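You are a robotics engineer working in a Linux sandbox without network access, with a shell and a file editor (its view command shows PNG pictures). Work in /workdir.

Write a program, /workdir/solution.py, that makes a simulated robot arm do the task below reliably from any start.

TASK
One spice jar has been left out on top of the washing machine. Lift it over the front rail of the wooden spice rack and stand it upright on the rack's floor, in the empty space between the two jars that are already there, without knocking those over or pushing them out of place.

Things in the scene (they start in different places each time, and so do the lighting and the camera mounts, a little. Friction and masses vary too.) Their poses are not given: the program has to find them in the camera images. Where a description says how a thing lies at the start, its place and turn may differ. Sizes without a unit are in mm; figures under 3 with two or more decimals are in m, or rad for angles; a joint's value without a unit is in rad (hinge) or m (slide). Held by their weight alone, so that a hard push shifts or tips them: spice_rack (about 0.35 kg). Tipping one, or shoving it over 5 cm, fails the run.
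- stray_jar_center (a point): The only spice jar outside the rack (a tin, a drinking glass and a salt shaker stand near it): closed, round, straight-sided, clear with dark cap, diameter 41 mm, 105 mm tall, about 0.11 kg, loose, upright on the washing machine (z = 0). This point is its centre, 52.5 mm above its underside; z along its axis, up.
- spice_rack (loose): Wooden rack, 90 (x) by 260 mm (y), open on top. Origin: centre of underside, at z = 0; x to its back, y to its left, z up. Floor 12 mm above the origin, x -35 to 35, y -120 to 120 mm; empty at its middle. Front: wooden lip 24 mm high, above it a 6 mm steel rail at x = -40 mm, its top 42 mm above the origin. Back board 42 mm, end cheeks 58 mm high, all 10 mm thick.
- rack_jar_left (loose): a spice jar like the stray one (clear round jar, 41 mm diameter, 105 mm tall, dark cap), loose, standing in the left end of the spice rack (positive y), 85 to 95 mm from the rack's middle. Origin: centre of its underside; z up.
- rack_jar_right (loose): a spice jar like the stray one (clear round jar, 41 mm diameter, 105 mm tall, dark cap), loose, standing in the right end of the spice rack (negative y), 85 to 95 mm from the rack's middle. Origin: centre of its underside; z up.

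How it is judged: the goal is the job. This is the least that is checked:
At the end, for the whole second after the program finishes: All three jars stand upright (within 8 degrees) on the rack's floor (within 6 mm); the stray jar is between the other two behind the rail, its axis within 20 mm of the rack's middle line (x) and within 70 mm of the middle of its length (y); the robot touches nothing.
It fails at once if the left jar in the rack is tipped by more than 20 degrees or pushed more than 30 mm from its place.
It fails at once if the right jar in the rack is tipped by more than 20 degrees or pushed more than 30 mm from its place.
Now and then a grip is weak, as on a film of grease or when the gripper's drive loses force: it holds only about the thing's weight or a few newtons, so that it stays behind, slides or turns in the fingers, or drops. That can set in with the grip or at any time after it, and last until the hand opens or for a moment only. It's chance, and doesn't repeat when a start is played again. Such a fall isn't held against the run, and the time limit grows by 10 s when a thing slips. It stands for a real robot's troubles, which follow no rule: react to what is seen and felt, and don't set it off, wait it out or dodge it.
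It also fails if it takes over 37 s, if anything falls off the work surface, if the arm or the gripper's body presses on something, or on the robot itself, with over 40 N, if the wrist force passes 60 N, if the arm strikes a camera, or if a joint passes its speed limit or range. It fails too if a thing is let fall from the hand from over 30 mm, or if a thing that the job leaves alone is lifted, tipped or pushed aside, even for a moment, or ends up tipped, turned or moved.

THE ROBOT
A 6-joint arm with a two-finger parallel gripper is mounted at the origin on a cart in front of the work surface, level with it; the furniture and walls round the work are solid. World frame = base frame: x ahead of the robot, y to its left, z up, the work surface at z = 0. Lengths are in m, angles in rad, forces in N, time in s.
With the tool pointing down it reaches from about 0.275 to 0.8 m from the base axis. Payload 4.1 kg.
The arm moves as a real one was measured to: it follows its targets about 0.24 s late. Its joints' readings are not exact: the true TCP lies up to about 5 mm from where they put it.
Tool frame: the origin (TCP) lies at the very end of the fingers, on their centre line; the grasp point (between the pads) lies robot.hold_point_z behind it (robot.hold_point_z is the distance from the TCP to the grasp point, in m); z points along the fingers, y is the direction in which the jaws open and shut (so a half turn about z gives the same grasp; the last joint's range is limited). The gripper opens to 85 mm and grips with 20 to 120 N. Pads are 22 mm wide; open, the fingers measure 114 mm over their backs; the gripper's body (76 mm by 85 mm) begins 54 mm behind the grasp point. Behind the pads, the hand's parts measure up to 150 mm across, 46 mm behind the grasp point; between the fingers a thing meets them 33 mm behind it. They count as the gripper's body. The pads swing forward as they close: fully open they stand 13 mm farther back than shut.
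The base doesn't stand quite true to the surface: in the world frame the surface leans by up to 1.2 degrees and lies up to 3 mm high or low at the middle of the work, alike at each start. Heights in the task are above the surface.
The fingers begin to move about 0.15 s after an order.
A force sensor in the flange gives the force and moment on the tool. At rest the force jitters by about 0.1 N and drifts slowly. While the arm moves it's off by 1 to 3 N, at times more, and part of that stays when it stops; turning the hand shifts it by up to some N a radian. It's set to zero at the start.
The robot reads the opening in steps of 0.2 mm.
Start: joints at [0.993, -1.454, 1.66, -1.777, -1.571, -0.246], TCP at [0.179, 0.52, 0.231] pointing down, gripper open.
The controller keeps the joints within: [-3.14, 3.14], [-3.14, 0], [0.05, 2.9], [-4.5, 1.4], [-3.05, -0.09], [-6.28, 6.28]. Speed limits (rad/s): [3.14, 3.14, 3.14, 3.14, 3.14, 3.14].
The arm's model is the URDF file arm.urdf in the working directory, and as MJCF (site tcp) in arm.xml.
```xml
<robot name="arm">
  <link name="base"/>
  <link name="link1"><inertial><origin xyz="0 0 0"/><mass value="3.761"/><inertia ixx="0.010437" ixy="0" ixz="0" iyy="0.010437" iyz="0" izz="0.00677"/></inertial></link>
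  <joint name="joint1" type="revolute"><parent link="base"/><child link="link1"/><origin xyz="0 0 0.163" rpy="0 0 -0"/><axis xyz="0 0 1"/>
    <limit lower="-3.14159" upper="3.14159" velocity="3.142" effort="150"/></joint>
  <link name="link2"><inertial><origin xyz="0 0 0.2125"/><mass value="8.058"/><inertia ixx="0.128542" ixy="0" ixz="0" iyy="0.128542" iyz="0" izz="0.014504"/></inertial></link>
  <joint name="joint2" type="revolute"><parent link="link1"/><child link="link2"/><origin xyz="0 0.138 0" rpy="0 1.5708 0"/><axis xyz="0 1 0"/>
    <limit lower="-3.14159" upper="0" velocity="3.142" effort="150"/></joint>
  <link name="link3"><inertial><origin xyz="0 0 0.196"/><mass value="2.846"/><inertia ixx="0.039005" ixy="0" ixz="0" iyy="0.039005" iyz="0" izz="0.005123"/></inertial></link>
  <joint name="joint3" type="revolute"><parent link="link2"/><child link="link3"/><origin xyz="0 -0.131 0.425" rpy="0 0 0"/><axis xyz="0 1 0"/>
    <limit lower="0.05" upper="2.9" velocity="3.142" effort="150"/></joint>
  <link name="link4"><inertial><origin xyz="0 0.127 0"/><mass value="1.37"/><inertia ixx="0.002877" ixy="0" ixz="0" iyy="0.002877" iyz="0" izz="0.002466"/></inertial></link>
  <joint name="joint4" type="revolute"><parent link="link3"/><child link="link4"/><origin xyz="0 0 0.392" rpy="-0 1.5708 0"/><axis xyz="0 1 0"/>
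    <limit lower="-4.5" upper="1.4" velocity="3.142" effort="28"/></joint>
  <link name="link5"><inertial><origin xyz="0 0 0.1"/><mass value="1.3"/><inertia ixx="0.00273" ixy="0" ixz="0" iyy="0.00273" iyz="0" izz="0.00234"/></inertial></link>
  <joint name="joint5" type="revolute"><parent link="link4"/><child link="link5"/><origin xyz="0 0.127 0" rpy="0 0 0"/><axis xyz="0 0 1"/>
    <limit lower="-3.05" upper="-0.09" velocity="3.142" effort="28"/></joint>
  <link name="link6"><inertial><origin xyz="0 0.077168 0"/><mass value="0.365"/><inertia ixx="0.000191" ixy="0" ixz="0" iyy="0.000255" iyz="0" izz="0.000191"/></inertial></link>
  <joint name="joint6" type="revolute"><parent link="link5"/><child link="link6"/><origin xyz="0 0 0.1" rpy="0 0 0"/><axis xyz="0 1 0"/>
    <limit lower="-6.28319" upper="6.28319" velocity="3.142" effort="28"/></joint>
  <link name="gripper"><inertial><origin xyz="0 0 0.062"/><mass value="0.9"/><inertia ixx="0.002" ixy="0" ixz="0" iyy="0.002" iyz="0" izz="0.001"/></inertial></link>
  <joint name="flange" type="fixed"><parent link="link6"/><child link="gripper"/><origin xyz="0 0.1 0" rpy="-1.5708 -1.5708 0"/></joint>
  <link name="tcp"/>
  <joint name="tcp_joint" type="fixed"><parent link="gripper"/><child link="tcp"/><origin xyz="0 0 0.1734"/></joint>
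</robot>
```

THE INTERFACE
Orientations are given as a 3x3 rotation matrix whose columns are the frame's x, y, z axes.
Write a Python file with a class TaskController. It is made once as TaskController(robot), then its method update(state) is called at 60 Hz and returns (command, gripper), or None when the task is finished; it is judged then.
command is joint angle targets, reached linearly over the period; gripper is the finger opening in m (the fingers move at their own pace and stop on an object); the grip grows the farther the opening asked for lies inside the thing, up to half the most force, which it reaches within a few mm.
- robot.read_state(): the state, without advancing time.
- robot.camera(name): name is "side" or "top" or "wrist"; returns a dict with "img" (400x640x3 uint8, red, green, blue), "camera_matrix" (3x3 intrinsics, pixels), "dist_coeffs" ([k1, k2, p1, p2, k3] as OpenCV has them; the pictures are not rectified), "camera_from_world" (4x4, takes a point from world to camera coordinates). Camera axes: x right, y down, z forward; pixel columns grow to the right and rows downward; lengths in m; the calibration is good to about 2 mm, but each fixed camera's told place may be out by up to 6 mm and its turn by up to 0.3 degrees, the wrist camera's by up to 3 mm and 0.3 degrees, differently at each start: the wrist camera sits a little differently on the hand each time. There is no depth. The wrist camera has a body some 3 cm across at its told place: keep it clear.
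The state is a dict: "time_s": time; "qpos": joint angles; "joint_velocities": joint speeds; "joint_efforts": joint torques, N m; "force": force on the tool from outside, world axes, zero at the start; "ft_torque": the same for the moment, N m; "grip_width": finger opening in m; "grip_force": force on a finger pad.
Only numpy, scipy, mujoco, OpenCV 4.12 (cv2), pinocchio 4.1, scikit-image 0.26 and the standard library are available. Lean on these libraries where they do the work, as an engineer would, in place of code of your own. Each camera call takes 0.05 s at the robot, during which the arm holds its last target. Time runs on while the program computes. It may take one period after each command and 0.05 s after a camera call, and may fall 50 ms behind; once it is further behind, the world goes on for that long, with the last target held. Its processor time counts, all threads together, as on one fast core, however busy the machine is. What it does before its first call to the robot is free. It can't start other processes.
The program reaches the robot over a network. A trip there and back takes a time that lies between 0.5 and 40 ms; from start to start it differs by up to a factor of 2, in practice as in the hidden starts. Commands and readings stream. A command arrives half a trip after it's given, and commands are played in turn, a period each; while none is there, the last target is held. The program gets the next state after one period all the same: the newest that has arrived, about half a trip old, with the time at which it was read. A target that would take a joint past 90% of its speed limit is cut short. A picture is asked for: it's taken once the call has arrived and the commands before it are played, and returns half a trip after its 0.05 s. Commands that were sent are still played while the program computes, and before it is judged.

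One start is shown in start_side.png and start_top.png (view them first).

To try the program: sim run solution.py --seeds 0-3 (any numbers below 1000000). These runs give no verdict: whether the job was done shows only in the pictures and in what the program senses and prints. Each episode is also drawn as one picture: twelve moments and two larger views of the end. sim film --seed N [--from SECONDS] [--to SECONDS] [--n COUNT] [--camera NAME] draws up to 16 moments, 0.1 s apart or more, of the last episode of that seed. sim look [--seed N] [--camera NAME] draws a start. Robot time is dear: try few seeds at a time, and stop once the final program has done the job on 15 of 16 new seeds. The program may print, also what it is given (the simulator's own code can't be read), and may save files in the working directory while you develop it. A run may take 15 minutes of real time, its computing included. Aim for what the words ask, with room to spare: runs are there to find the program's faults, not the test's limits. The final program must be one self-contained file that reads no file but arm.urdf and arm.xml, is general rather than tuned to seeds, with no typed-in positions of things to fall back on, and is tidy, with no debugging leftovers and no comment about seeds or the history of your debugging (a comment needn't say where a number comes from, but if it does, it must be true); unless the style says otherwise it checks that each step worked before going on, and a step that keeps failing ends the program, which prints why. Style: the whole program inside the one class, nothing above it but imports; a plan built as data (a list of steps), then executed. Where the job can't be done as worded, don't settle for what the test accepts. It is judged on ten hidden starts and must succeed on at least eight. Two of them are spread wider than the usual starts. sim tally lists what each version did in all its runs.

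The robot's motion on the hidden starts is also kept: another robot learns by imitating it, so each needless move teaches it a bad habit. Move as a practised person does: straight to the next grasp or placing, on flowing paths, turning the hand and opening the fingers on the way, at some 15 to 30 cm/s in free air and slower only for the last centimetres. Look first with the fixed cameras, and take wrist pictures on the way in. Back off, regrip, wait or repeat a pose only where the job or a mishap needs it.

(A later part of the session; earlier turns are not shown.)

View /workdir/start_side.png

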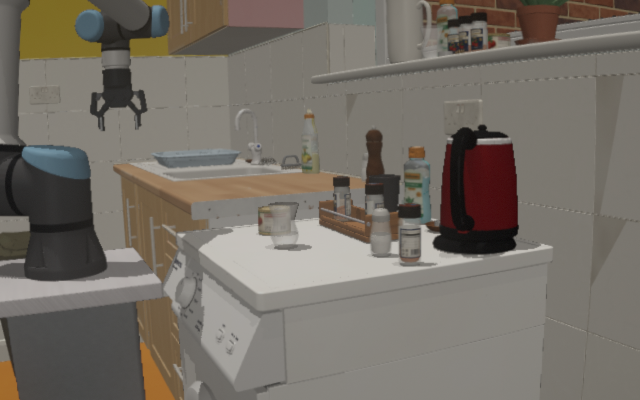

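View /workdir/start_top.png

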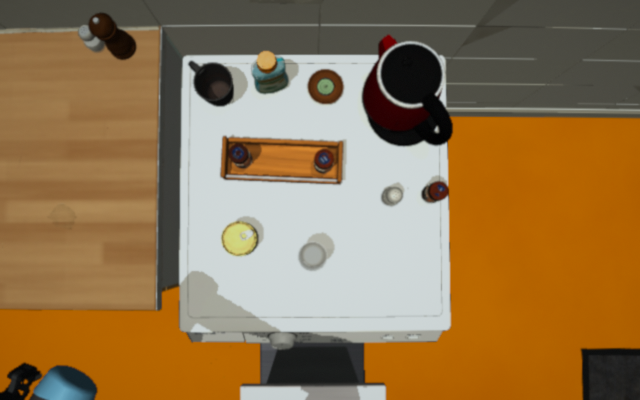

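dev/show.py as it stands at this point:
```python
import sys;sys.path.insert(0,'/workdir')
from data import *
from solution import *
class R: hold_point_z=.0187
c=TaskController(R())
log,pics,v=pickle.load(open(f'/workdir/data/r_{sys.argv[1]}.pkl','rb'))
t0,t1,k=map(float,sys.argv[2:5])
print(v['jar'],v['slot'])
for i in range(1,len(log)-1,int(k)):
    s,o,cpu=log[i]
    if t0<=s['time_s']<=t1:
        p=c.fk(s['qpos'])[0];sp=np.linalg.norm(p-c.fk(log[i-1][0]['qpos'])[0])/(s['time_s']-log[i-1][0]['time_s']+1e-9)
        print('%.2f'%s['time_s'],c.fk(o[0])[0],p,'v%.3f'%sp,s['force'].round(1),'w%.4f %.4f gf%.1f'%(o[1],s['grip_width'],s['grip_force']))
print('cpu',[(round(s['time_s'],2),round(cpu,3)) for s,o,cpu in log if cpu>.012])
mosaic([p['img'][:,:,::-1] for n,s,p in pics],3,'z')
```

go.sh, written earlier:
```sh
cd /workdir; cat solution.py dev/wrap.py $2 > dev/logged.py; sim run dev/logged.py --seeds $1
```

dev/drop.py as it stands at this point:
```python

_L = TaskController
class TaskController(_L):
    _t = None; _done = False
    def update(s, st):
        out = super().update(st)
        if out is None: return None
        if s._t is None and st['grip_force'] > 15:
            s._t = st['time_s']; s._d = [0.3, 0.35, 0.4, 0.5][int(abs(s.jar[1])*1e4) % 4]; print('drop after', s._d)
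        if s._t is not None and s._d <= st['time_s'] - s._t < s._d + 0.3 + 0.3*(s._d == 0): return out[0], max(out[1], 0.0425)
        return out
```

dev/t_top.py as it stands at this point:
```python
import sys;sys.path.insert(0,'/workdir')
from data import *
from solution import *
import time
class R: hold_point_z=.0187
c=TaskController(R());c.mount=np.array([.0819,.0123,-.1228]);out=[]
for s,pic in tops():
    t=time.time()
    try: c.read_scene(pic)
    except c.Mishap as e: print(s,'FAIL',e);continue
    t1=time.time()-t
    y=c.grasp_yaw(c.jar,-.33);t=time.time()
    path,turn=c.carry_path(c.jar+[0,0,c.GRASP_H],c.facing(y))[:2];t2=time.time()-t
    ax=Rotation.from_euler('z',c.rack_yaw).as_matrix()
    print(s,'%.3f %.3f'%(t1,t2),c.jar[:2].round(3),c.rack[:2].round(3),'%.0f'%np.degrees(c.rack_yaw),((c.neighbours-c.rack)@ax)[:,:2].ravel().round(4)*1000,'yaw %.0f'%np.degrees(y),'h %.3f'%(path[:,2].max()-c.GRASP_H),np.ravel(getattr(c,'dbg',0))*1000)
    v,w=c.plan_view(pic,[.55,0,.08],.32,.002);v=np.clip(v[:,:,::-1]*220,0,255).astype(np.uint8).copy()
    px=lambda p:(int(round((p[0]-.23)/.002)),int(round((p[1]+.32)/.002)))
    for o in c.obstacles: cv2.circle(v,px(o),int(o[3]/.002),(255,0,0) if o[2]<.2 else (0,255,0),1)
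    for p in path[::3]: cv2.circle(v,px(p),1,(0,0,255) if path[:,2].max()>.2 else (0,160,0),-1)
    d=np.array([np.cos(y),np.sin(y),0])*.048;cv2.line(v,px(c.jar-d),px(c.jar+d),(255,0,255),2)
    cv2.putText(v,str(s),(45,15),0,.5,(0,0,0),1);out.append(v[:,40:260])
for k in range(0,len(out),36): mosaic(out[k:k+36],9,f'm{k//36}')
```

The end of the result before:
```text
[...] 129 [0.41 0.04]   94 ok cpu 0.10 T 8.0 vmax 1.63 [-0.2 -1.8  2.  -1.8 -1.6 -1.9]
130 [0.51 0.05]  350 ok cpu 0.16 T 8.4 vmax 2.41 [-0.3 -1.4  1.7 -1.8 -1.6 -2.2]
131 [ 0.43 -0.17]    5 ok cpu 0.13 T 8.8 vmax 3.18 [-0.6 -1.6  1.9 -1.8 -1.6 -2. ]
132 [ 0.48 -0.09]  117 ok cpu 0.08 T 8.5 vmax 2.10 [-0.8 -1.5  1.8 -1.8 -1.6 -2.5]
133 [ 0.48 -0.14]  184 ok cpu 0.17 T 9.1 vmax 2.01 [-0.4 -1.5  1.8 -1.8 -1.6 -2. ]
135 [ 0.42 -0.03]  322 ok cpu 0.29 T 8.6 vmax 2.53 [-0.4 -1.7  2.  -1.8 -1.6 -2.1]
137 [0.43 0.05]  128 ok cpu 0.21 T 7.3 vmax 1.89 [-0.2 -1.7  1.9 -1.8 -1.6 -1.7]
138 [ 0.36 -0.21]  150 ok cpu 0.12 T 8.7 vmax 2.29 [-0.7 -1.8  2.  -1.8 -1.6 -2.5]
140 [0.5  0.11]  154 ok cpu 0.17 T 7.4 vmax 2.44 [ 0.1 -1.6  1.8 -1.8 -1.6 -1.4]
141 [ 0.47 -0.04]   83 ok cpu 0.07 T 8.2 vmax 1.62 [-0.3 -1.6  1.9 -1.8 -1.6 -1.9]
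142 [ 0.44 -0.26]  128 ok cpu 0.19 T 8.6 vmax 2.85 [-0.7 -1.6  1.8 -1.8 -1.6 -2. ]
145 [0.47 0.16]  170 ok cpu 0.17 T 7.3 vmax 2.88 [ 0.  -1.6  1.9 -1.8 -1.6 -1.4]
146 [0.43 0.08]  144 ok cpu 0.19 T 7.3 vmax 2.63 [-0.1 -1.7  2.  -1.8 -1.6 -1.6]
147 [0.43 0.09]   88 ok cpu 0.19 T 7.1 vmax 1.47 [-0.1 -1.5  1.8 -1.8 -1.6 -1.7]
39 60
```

```bash
cd /workdir; sed -i 's/\[0.3, 0.35, 0.4, 0.5\]/[0.4, 0.4, 0.4, 0.4]/' dev/drop.py; bash dev/go.sh 143,101,120 dev/drop.py;  bash dev/go.sh 2,6,100,122 dev/slid.py | grep -v drawn; sim tally | tail -3
```

```text
seed 143: ran (23.61 s, 0.56 s of it while the program computed)
  peaks (forces smoothed over 0.04 s; joint_speed as a share of its limit): {'wrist_N': 26.09, 'joint_speed': 0.44}
  printed:
    drop after 0.4
    4.1 s, carry: the jar slipped out of the fingers
    Done: the jar stands in the rack.
    log 0.405_0.150
seed 101: ran (24.71 s, 0.54 s of it while the program computed)
  peaks (forces smoothed over 0.04 s; joint_speed as a share of its limit): {'wrist_N': 24.92, 'joint_speed': 0.46}
  printed:
    drop after 0.4
    4.2 s, carry: the jar slipped out of the fingers
    Done: the jar stands in the rack.
    log 0.419_0.116
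seed 120: ran (27.26 s, 0.62 s of it while the program computed)
  peaks (forces smoothed over 0.04 s; joint_speed as a share of its limit): {'wrist_N': 21.03, 'joint_speed': 0.65}
  printed:
    drop after 0.4
    5.3 s, carry: the jar slipped out of the fingers
    Done: the jar stands in the rack.
    log 0.378_-0.236
seed 101 drawn, picture: /workdir/pics/film_56_101.png
seed 120 drawn, picture: /workdir/pics/film_56_120.png
seed 143 drawn, picture: /workdir/pics/film_56_143.png
3 run
seed 2: ran (7.94 s, 0.07 s of it while the program computed)
  peaks (forces smoothed over 0.04 s; joint_speed as a share of its limit): {'wrist_N': 18.26, 'joint_speed': 0.22}
  printed:
    high by 0.012
    nudge [-0.0007 -0.0039  0.0099]
    Done: the jar stands in the rack.
    log 0.563_0.169
seed 6: ran (7.94 s, 0.05 s of it while the program computed)
  peaks (forces smoothed over 0.04 s; joint_speed as a share of its limit): {'wrist_N': 18.52, 'joint_speed': 0.33}
  printed:
    high by 0.012
    nudge [-0.0012 -0.0021  0.0086]
    Done: the jar stands in the rack.
    log 0.519_0.069
seed 100: ran (9.45 s, 0.05 s of it while the program computed)
  peaks (forces smoothed over 0.04 s; joint_speed as a share of its limit): {'wrist_N': 21.75, 'joint_speed': 0.24}
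  printed:
    high by 0.012
    nudge [-0.0009 -0.0005  0.0121]
    Done: the jar stands in the rack.
    log 0.494_-0.142
seed 122: ran (7.81 s, 0.05 s of it while the program computed)
  peaks (forces smoothed over 0.04 s; joint_speed as a share of its limit): {'wrist_N': 18.65, 'joint_speed': 0.26}
  printed:
    high by 0.026
    nudge [-0.0002 -0.0024  0.0255]
    Done: the jar stands in the rack.
    log 0.465_0.099
4 run
version 8, dev/logged.py: 3 runs, on seeds 101,120,143; peak wrist force 26 N, highest fall 41 mm, largest shift of a thing to be left alone 0 mm
version 9, dev/logged.py: 4 runs, on seeds 2,6,100,122; peak wrist force 22 N, highest fall 0 mm, largest shift of a thing to be left alone 0 mm
The program as it stands hasn't run.
```

View /workdir/pics/film_56_120.png

```bash
cd /workdir; python3 dev/show.py 0.494_-0.142 0 10 6 | cut -c1-100; for s in $(seq 200 259); do f=$(sim look --seed $s --camera top | awk '{print $2}'); mv $f looks/t$s.png; done; sed -i 's/^for s,pic in tops():/for s,pic in tops()[72:]:/' dev/t_top.py; python3 dev/t_top.py | cut -c1-100
```

View /workdir/pics/m0.png

View /workdir/pics/m1.png

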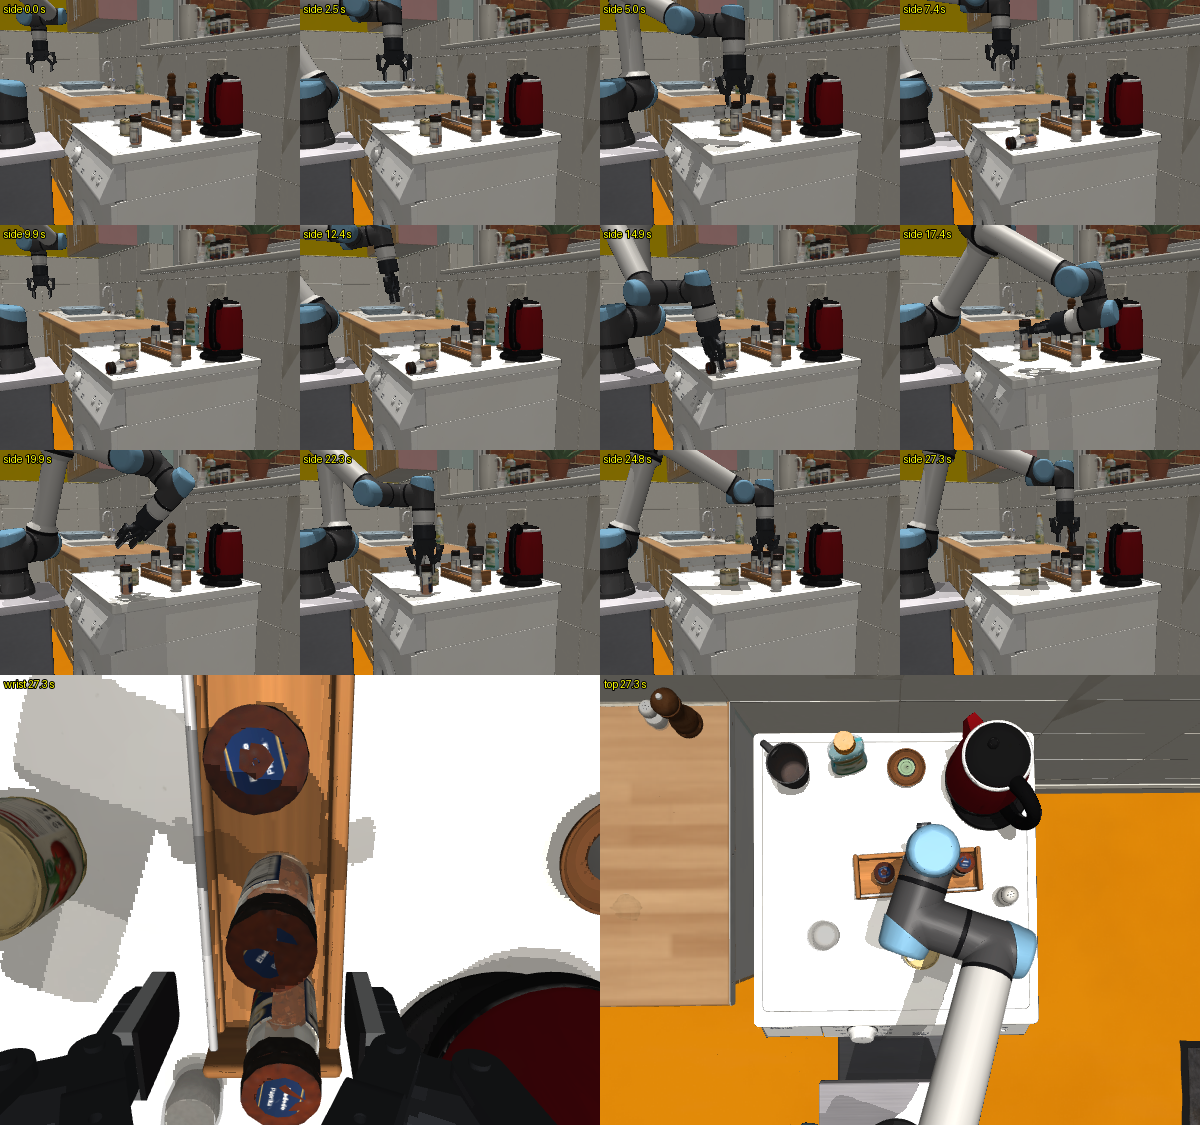

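```text
[ 0.4986 -0.1331  0.    ] [0.5605 0.0854 0.012 ]
0.02 [0.1791 0.52   0.25  ] [0.1791 0.52   0.25  ] v0.001 [ 0.1 -0.3 -0.1] w0.0853 0.0853 gf0.0
0.28 [0.1794 0.5195 0.25  ] [0.1791 0.52   0.25  ] v0.000 [-0.1  0.1 -0.1] w0.0680 0.0853 gf0.0
0.38 [0.1826 0.5127 0.2497] [0.1792 0.5199 0.25  ] v0.003 [-0.3 -0.1  0.1] w0.0680 0.0853 gf0.0
0.48 [0.1903 0.4958 0.2488] [0.1798 0.5186 0.2499] v0.029 [-0.2  0.9  0.8] w0.0680 0.0786 gf0.0
0.58 [0.2013 0.4715 0.2476] [0.1826 0.5128 0.2496] v0.095 [-0.7  1.7  0. ] w0.0680 0.0682 gf0.0
0.68 [0.2146 0.4421 0.2461] [0.1886 0.5001 0.2491] v0.173 [-0.6  1.5  1. ] w0.0680 0.0680 gf0.0
0.78 [0.2269 0.416  0.245 ] [0.1981 0.4806 0.2484] v0.246 [-0.9  0.3  0.1] w0.0680 0.0680 gf0.0
0.88 [0.2389 0.3908 0.244 ] [0.2095 0.4567 0.2474] v0.274 [-1.2  0.   0.2] w0.0680 0.0680 gf0.0
0.98 [0.2509 0.3655 0.243 ] [0.2215 0.4317 0.2464] v0.280 [ 0.1  0.8 -0.5] w0.0680 0.0680 gf0.0
1.08 [0.263  0.3403 0.242 ] [0.2335 0.4064 0.2453] v0.281 [-0.5  0.7  0.3] w0.0680 0.0680 gf0.0
1.18 [0.275 0.315 0.241] [0.2456 0.3812 0.2443] v0.281 [-0.5  0.1  0.6] w0.0680 0.0680 gf0.0
1.28 [0.287  0.2896 0.24  ] [0.2576 0.3559 0.2432] v0.281 [0.6 0.7 1. ] w0.0680 0.0680 gf0.0
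1.38 [0.299  0.2643 0.239 ] [0.2696 0.3306 0.2421] v0.281 [-0.3  0.6 -0.5] w0.0680 0.0680 gf0.0
1.48 [0.3111 0.2389 0.238 ] [0.2816 0.3054 0.241 ] v0.281 [-0.3 -0.2  0.2] w0.0680 0.0680 gf0.0
1.58 [0.3231 0.2136 0.237 ] [0.2936 0.2801 0.2399] v0.281 [-1.2  0.1  0.9] w0.0680 0.0680 gf0.0
1.68 [0.3352 0.1882 0.2359] [0.3057 0.2549 0.2389] v0.281 [-0.1  0.2  0.5] w0.0680 0.0680 gf0.0
1.78 [0.3473 0.1628 0.2349] [0.3177 0.2297 0.2378] v0.280 [-1.7  0.1  0.1] w0.0680 0.0680 gf0.0
1.88 [0.3593 0.1374 0.2338] [0.3297 0.2044 0.2367] v0.280 [-1.7 -0.  -1.4] w0.0680 0.0680 gf0.0
1.98 [0.3714 0.112  0.2328] [0.3417 0.1792 0.2356] v0.281 [-0.6  0.7  0.4] w0.0680 0.0680 gf0.0
2.08 [0.3835 0.0867 0.2317] [0.3537 0.1539 0.2345] v0.281 [-0.8 -0.3  1. ] w0.0680 0.0680 gf0.0
2.18 [0.3955 0.0613 0.2306] [0.3657 0.1287 0.2335] v0.280 [-1.   1.2  0.2] w0.0680 0.0680 gf0.0
2.28 [0.4076 0.036  0.2294] [0.3777 0.1034 0.2324] v0.281 [-1.  -0.3  0.4] w0.0680 0.0680 gf0.0
2.38 [0.4197 0.0108 0.2283] [0.3897 0.0782 0.2314] v0.282 [-2.1  0.8  0.3] w0.0680 0.0680 gf0.0
2.48 [ 0.4317 -0.0145  0.2271] [0.4018 0.0529 0.2303] v0.281 [-1.9  1.   0.2] w0.0680 0.0680 gf0.0
2.58 [ 0.4438 -0.0398  0.226 ] [0.4138 0.0276 0.2293] v0.281 [-1.   0.8  0.7] w0.0680 0.0680 gf0.0
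2.68 [ 0.4559 -0.065   0.2248] [0.4258 0.0024 0.2282] v0.282 [-1.   0.9 -0.1] w0.0680 0.0680 gf0.0
2.78 [ 0.4678 -0.0899  0.2199] [ 0.4378 -0.0229  0.2271] v0.282 [-1.1  1.2  0.1] w0.0680 0.0680 gf0.
2.88 [ 0.4793 -0.1139  0.2103] [ 0.4498 -0.0481  0.2254] v0.282 [-1.2 -0.2  1. ] w0.0680 0.0680 gf0.
2.98 [ 0.489  -0.1338  0.1947] [ 0.4617 -0.0731  0.2214] v0.281 [-2.1  1.2  0.1] w0.0680 0.0680 gf0.
3.08 [ 0.494  -0.1434  0.1758] [ 0.4731 -0.0972  0.2136] v0.275 [-1.1 -0.1  0.9] w0.0680 0.0680 gf0.
3.25 [ 0.4983 -0.1416  0.1536] [ 0.4873 -0.1275  0.1909] v0.213 [0.4 0.5 0.2] w0.0680 0.0680 gf0.0
3.35 [ 0.499  -0.1348  0.1255] [ 0.4919 -0.1367  0.1769] v0.156 [-1.1  0.   0.4] w0.0680 0.0680 gf0.
3.45 [ 0.4978 -0.132   0.1021] [ 0.4959 -0.1386  0.1601] v0.197 [-0.6 -0.5  1.2] w0.0680 0.0680 gf0.
3.55 [ 0.4984 -0.1329  0.0965] [ 0.4978 -0.1366  0.1382] v0.226 [-0.5  0.1  0.6] w0.0680 0.0680 gf0.
3.65 [ 0.4986 -0.1331  0.0967] [ 0.4982 -0.1347  0.1186] v0.165 [-1.1 -0.1  0.2] w0.0680 0.0680 gf0.
3.75 [ 0.4986 -0.1331  0.097 ] [ 0.4983 -0.1337  0.107 ] v0.085 [-1.2  0.6 -0.3] w0.0680 0.0680 gf0.
3.85 [ 0.4986 -0.1331  0.097 ] [ 0.4985 -0.1334  0.1015] v0.038 [-1.2  0.3  0.4] w0.0340 0.0680 gf0.
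3.95 [ 0.4986 -0.1331  0.097 ] [ 0.4985 -0.1332  0.099 ] v0.019 [-1.2  0.3  0.3] w0.0340 0.0680 gf0.
4.05 [ 0.4986 -0.1331  0.097 ] [ 0.4986 -0.1332  0.0979] v0.007 [-0.7  0.8  0.2] w0.0340 0.0587 gf0.
4.15 [ 0.4986 -0.1331  0.097 ] [ 0.4986 -0.1332  0.0974] v0.003 [-1.9  0.6  2.3] w0.0340 0.0437 gf0.
4.25 [ 0.4986 -0.1331  0.0996] [ 0.4989 -0.1333  0.0976] v0.001 [-1.9  0.5  8.1] w0.0340 0.0390 gf61
4.35 [ 0.4985 -0.1331  0.113 ] [ 0.4987 -0.1332  0.0978] v0.006 [-1.2  0.8 -0.7] w0.0340 0.0390 gf60
4.45 [ 0.4981 -0.1328  0.1364] [ 0.4984 -0.1331  0.1007] v0.056 [-1.3  0.2 -1.8] w0.0340 0.0390 gf60
4.55 [ 0.4975 -0.1325  0.1674] [ 0.4984 -0.133   0.1107] v0.133 [-1.1  0.1 -2.4] w0.0340 0.0390 gf60
4.65 [ 0.4971 -0.1323  0.1987] [ 0.4985 -0.1331  0.1286] v0.212 [-1.  -0.1 -2.9] w0.0340 0.0390 gf60
4.75 [ 0.4972 -0.1324  0.2251] [ 0.4987 -0.1332  0.1532] v0.264 [-1.1  0.3 -1.7] w0.0340 0.0390 gf60
4.85 [ 0.5003 -0.1237  0.2401] [ 0.4989 -0.1333  0.1805] v0.272 [-0.8  0.6  0.6] w0.0340 0.0390 gf60
4.95 [ 0.5049 -0.1087  0.2474] [ 0.4994 -0.1318  0.2058] v0.231 [-1.6  0.3  0. ] w0.0340 0.0390 gf60
5.05 [ 0.5111 -0.0868  0.2502] [ 0.5011 -0.1254  0.2247] v0.183 [-1.9 -0.7 -0.7] w0.0340 0.0390 gf60
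5.15 [ 0.5194 -0.0559  0.246 ] [ 0.5044 -0.1135  0.237 ] v0.180 [-1.  -0.8  0.2] w0.0340 0.0390 gf60
5.25 [ 0.5275 -0.0266  0.245 ] [ 0.5097 -0.0949  0.2433] v0.226 [-1.8 -1.9 -0.2] w0.0340 0.0390 gf60
5.35 [0.5351 0.0004 0.2449] [ 0.5166 -0.0705  0.2447] v0.268 [-1.8 -0.  -0. ] w0.0340 0.0390 gf60.3
5.45 [0.5428 0.0274 0.2449] [ 0.5241 -0.044   0.245 ] v0.277 [-0.3 -0.1 -0.2] w0.0340 0.0390 gf60.3
5.55 [0.5504 0.0544 0.2449] [ 0.5317 -0.0171  0.245 ] v0.278 [-0.8 -0.3 -0.5] w0.0340 0.0390 gf60.3
5.65 [0.5575 0.0787 0.2425] [0.5394 0.0099 0.245 ] v0.279 [-0.6  0.3 -0.1] w0.0340 0.0390 gf60.3
5.75 [0.5611 0.0898 0.2317] [0.547  0.0365 0.2448] v0.271 [ 0.5 -0.   0.3] w0.0340 0.0390 gf60.3
5.85 [0.5619 0.0914 0.2176] [0.5535 0.0597 0.2418] v0.218 [0.2 1.  0.6] w0.0340 0.0390 gf60.3
6.02 [0.5599 0.0867 0.2097] [0.5593 0.0817 0.2294] v0.109 [ 0.8  0.6 -0.1] w0.0340 0.0390 gf60.3
6.12 [0.5587 0.085  0.1813] [0.5604 0.0861 0.2229] v0.075 [0.4 0.3 1.2] w0.0340 0.0390 gf60.3
6.22 [0.5583 0.0851 0.1501] [0.5605 0.0863 0.2112] v0.158 [0.4 0.7 1.6] w0.0340 0.0390 gf60.3
6.32 [0.5588 0.085  0.1325] [0.5602 0.0857 0.1906] v0.234 [-0.1  0.8  1.6] w0.0340 0.0390 gf60.3
6.42 [0.5593 0.085  0.124 ] [0.5599 0.0854 0.1669] v0.227 [ 0.5  0.  -1.1] w0.0340 0.0390 gf60.3
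6.52 [0.5595 0.085  0.1191] [0.5596 0.0852 0.1476] v0.166 [-0.7 -0.3 -0.9] w0.0340 0.0390 gf60.3
6.62 [0.5596 0.085  0.1161] [0.5595 0.0851 0.1344] v0.109 [-0.  -0.3 -0.8] w0.0340 0.0390 gf60.3
6.72 [0.5596 0.085  0.1141] [0.5595 0.085  0.1258] v0.068 [ 0.7 -0.1 -0.7] w0.0340 0.0390 gf60.3
6.82 [0.5596 0.085  0.1127] [0.5595 0.085  0.1202] v0.044 [ 0.1  0.1 -0.7] w0.0340 0.0390 gf60.3
6.92 [0.5596 0.085  0.1111] [0.5595 0.085  0.1167] v0.030 [ 0.2  0.4 -0.6] w0.0340 0.0390 gf60.3
7.02 [0.5596 0.085  0.1091] [0.5596 0.085  0.1142] v0.023 [ 0.4  0.4 -0.4] w0.0340 0.0390 gf60.3
7.12 [0.5596 0.085  0.1071] [0.5596 0.085  0.1122] v0.020 [ 0.7  0.2 -0.6] w0.0340 0.0390 gf60.3
7.22 [0.5597 0.0849 0.1106] [0.5598 0.0849 0.1105] v0.011 [-1.6 -0.9 14.9] w0.0580 0.0390 gf62.1
7.32 [0.5597 0.0849 0.1106] [0.5605 0.0849 0.1104] v0.003 [-2.6 -0.2 21.2] w0.0580 0.0390 gf63.0
7.42 [0.5597 0.0849 0.1106] [0.5598 0.0849 0.1099] v0.013 [-0.4  0.6  0. ] w0.0580 0.0460 gf0.0
7.52 [0.5596 0.0849 0.1164] [0.5597 0.085  0.1101] v0.004 [ 0.7 -0.3  0.5] w0.0580 0.0577 gf0.0
7.62 [0.5594 0.0849 0.1337] [0.5596 0.0849 0.1112] v0.021 [ 0.4 -0.4 -0.5] w0.0580 0.0580 gf0.0
7.72 [0.559  0.085  0.1587] [0.5595 0.0849 0.1167] v0.082 [ 0.7  0.4 -1.5] w0.0580 0.0580 gf0.0
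7.82 [0.5592 0.085  0.1708] [0.5595 0.0849 0.1293] v0.157 [-0.   0.1 -0.6] w0.0580 0.0580 gf0.0
7.92 [0.5596 0.0849 0.1704] [0.5598 0.0849 0.1465] v0.164 [0.9 0.2 1.1] w0.0580 0.0580 gf0.0
8.02 [0.5597 0.0849 0.1701] [0.5599 0.0849 0.1587] v0.093 [0.4 0.4 0.8] w0.0580 0.0580 gf0.0
cpu [(0.1, 0.096), (4.18, 0.026)]
200 0.129 0.031 [ 0.454 -0.115] [0.625 0.089] -9 [  3.  86.   9. -73.] yaw -9 h 0.140 [0]
201 0.102 0.005 [ 0.401 -0.057] [0.564 0.088] 0 [  6.  86.  10. -86.] yaw 0 h 0.085 [0]
202 0.096 0.036 [0.432 0.184] [ 0.493 -0.039] 4 [  1.  54.   3. -78.] yaw 4 h 0.160 [0]
203 0.094 0.005 [ 0.499 -0.033] [0.649 0.089] -6 [  8.  73.   5. -87.] yaw -6 h 0.085 [0]
204 0.093 0.007 [ 0.558 -0.136] [0.661 0.054] -6 [ -0.  73.   9. -87.] yaw -1 h 0.085 [0]
205 0.097 0.005 [0.497 0.018] [0.609 0.058] -6 [  2.  86.  -1. -85.] yaw -1 h 0.085 [0]
206 0.096 0.007 [ 0.442 -0.09 ] [0.555 0.123] -3 [  9.  82.   5. -88.] yaw -3 h 0.085 [0]
207 0.100 0.005 [0.529 0.011] [0.626 0.106] 3 [  7.  88.   5. -84.] yaw 33 h 0.085 [0]
208 0.091 0.007 [ 0.48  -0.126] [0.625 0.046] 1 [  2.  76.  -5. -92.] yaw 1 h 0.085 [0]
209 0.093 0.005 [0.461 0.052] [0.63  0.034] -10 [  9.  91.  -3. -90.] yaw -10 h 0.085 [0]
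210 0.092 0.005 [0.511 0.051] [0.631 0.083] 4 [ -7.  88.   5. -90.] yaw -11 h 0.085 [0]
211 0.096 0.005 [0.499 0.098] [0.653 0.133] 3 [ 11.  47.   7. -54.] yaw 3 h 0.085 [0]
212 0.088 0.033 [ 0.41  -0.224] [0.545 0.057] 6 [ -0.  82.  -3. -86.] yaw 6 h 0.140 [0]
213 0.086 0.005 [0.452 0.02 ] [0.572 0.126] -2 [  6.  88.   6. -80.] yaw -2 h 0.085 [0]
214 0.088 0.034 [0.429 0.22 ] [0.587 0.021] 10 [ -1.  69.   6. -59.] yaw 10 h 0.160 [0]
215 0.092 0.005 [0.442 0.091] [0.611 0.   ] 7 [ -1.  80.   5. -92.] yaw 7 h 0.085 [0]
216 0.091 0.010 [ 0.551 -0.228] [0.618 0.011] 1 [  2.  82.  11. -82.] yaw 1 h 0.085 [0]
217 0.087 0.005 [0.4   0.213] [0.547 0.156] 4 [ -3.  90.   2. -59.] yaw 4 h 0.085 [0]
218 0.091 0.007 [ 0.546 -0.08 ] [0.639 0.04 ] 4 [  6.  66.   5. -89.] yaw -46 h 0.085 [0]
219 0.097 0.007 [ 0.511 -0.027] [0.591 0.124] 11 [ -5.  90.   7. -62.] yaw -14 h 0.085 [0]
220 0.092 0.005 [ 0.462 -0.032] [0.562 0.118] 11 [  5.  62.   7. -94.] yaw 11 h 0.085 [0]
221 0.095 0.035 [ 0.414 -0.205] [0.503 0.056] 5 [  2.  58.   8. -68.] yaw 5 h 0.160 [0]
222 0.090 0.005 [0.548 0.076] [0.642 0.123] 9 [  9.  84.   3. -90.] yaw 9 h 0.085 [0]
223 0.094 0.019 [ 0.503 -0.184] [0.615 0.01 ] -3 [  7.  86.   0. -84.] yaw -28 h 0.110 [0]
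224 0.093 0.035 [ 0.51 -0.16] [0.556 0.103] -8 [  9.  92.   1. -91.] yaw -8 h 0.160 [0]
225 0.094 0.032 [ 0.461 -0.103] [0.543 0.083] -6 [  5.  92.   0. -86.] yaw -6 h 0.140 [0]
226 0.088 0.005 [0.569 0.142] [0.677 0.097] 7 [ -1.  84.   1. -60.] yaw -8 h 0.085 [0]
227 0.094 0.007 [ 0.458 -0.103] [0.612 0.054] -2 [  9.  65.   6. -88.] yaw -2 h 0.085 [0]
228 0.090 0.005 [ 0.544 -0.046] [ 0.641 -0.003] -6 [  4.  79.  -4. -83.] yaw 14 h 0.085 [0]
229 0.090 0.005 [0.525 0.115] [0.628 0.134] -3 [  6.  49.   1. -89.] yaw -3 h 0.085 [0]
230 0.091 0.007 [ 0.521 -0.123] [0.606 0.126] 12 [ -2.  92.  -5. -88.] yaw 57 h 0.085 [0]
231 0.095 0.005 [0.493 0.127] [0.601 0.1  ] -1 [  8.  79.   9. -94.] yaw -1 h 0.085 [0]
232 0.095 0.035 [ 0.458 -0.206] [0.592 0.018] -6 [  6.  80.   6. -60.] yaw -46 h 0.160 [0]
233 0.092 0.005 [0.424 0.074] [ 0.57  -0.035] 0 [  2.  90.  -3. -89.] yaw 0 h 0.085 [0]
234 0.096 0.010 [ 0.468 -0.119] [0.579 0.053] -3 [  4.  82.   8. -49.] yaw -3 h 0.085 [0]
235 0.097 0.029 [0.444 0.028] [0.562 0.117] -11 [  6.  88.   2. -52.] yaw 9 h 0.140 [0]
236 0.093 0.005 [0.414 0.05 ] [ 0.565 -0.062] 7 [  4.  82.  -4. -84.] yaw 7 h 0.085 [0]
237 0.094 0.007 [0.483 0.019] [0.618 0.135] 6 [  8.  87.   8. -53.] yaw 6 h 0.085 [0]
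238 0.092 0.005 [0.492 0.06 ] [0.628 0.15 ] 2 [  4.  68.   5. -93.] yaw 2 h 0.085 [0]
239 0.093 0.005 [0.416 0.059] [ 0.56  -0.004] -3 [  8.  86.   9. -51.] yaw -3 h 0.085 [0]
240 0.093 0.035 [ 0.563 -0.18 ] [0.64  0.035] -1 [  1.  86.   5. -52.] yaw 29 h 0.160 [0]
241 0.096 0.005 [0.433 0.113] [0.653 0.049] -2 [ -1.  78.   9. -92.] yaw -2 h 0.085 [0]
242 0.094 0.013 [ 0.415 -0.223] [0.545 0.034] -7 [ -1.  62.   1. -82.] yaw -22 h 0.085 [0]
243 0.097 0.007 [ 0.507 -0.089] [0.635 0.06 ] 9 [  3.  67.   6. -61.] yaw 9 h 0.085 [0]
244 0.095 0.036 [ 0.414 -0.223] [0.657 0.126] 3 [  5.  51.   5. -81.] yaw 3 h 0.140 [0]
245 0.087 0.010 [ 0.491 -0.07 ] [0.553 0.128] -7 [  2.  89.  -2. -93.] yaw -47 h 0.085 [0]
246 0.097 0.005 [0.448 0.042] [ 0.561 -0.047] 5 [  5.  88.   2. -60.] yaw -20 h 0.085 [0]
247 0.097 0.005 [0.519 0.012] [0.61  0.058] 1 [  1.  87.   2. -78.] yaw -64 h 0.085 [0]
248 0.096 0.036 [ 0.422 -0.246] [0.534 0.028] 7 [  9.  37.   5. -67.] yaw 7 h 0.160 [0]
249 0.087 0.032 [ 0.418 -0.194] [0.625 0.084] -10 [  3.  84.  -4. -86.] yaw -10 h 0.140 [0]
250 0.094 0.008 [0.438 0.083] [0.604 0.126] -5 [ -8.  91.   9. -96.] yaw -5 h 0.085 [0]
251 0.094 0.007 [ 0.476 -0.07 ] [0.664 0.095] -3 [  3.  87.  -2. -84.] yaw -3 h 0.085 [0]
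252 0.096 0.033 [ 0.536 -0.082] [0.67  0.141] 1 [  8.  35.   7. -69.] yaw 11 h 0.140 [0]
253 0.091 0.033 [ 0.496 -0.16 ] [0.681 0.042] 4 [ -8.  93.  -2. -51.] yaw 9 h 0.140 [0]
254 0.094 0.005 [0.453 0.169] [0.565 0.121] -7 [  4.  90.  11. -52.] yaw -7 h 0.085 [0]
255 0.094 0.027 [ 0.378 -0.181] [0.56  0.001] 2 [  4.  90.  -4. -88.] yaw 2 h 0.140 [0]
256 0.093 0.010 [ 0.467 -0.2  ] [0.593 0.03 ] 0 [ -6.  88.   1. -87.] yaw -25 h 0.085 [0]
257 0.101 0.005 [ 0.46  -0.059] [0.639 0.038] 11 [  4.  69.  11. -90.] yaw 11 h 0.085 [0]
258 0.096 0.007 [ 0.492 -0.118] [0.665 0.047] -10 [  4.  70.  -3. -86.] yaw 10 h 0.085 [0]
259 0.096 0.007 [ 0.426 -0.2  ] [ 0.505 -0.019] 5 [  3.  78.   1. -92.] yaw 5 h 0.085 [0]
```

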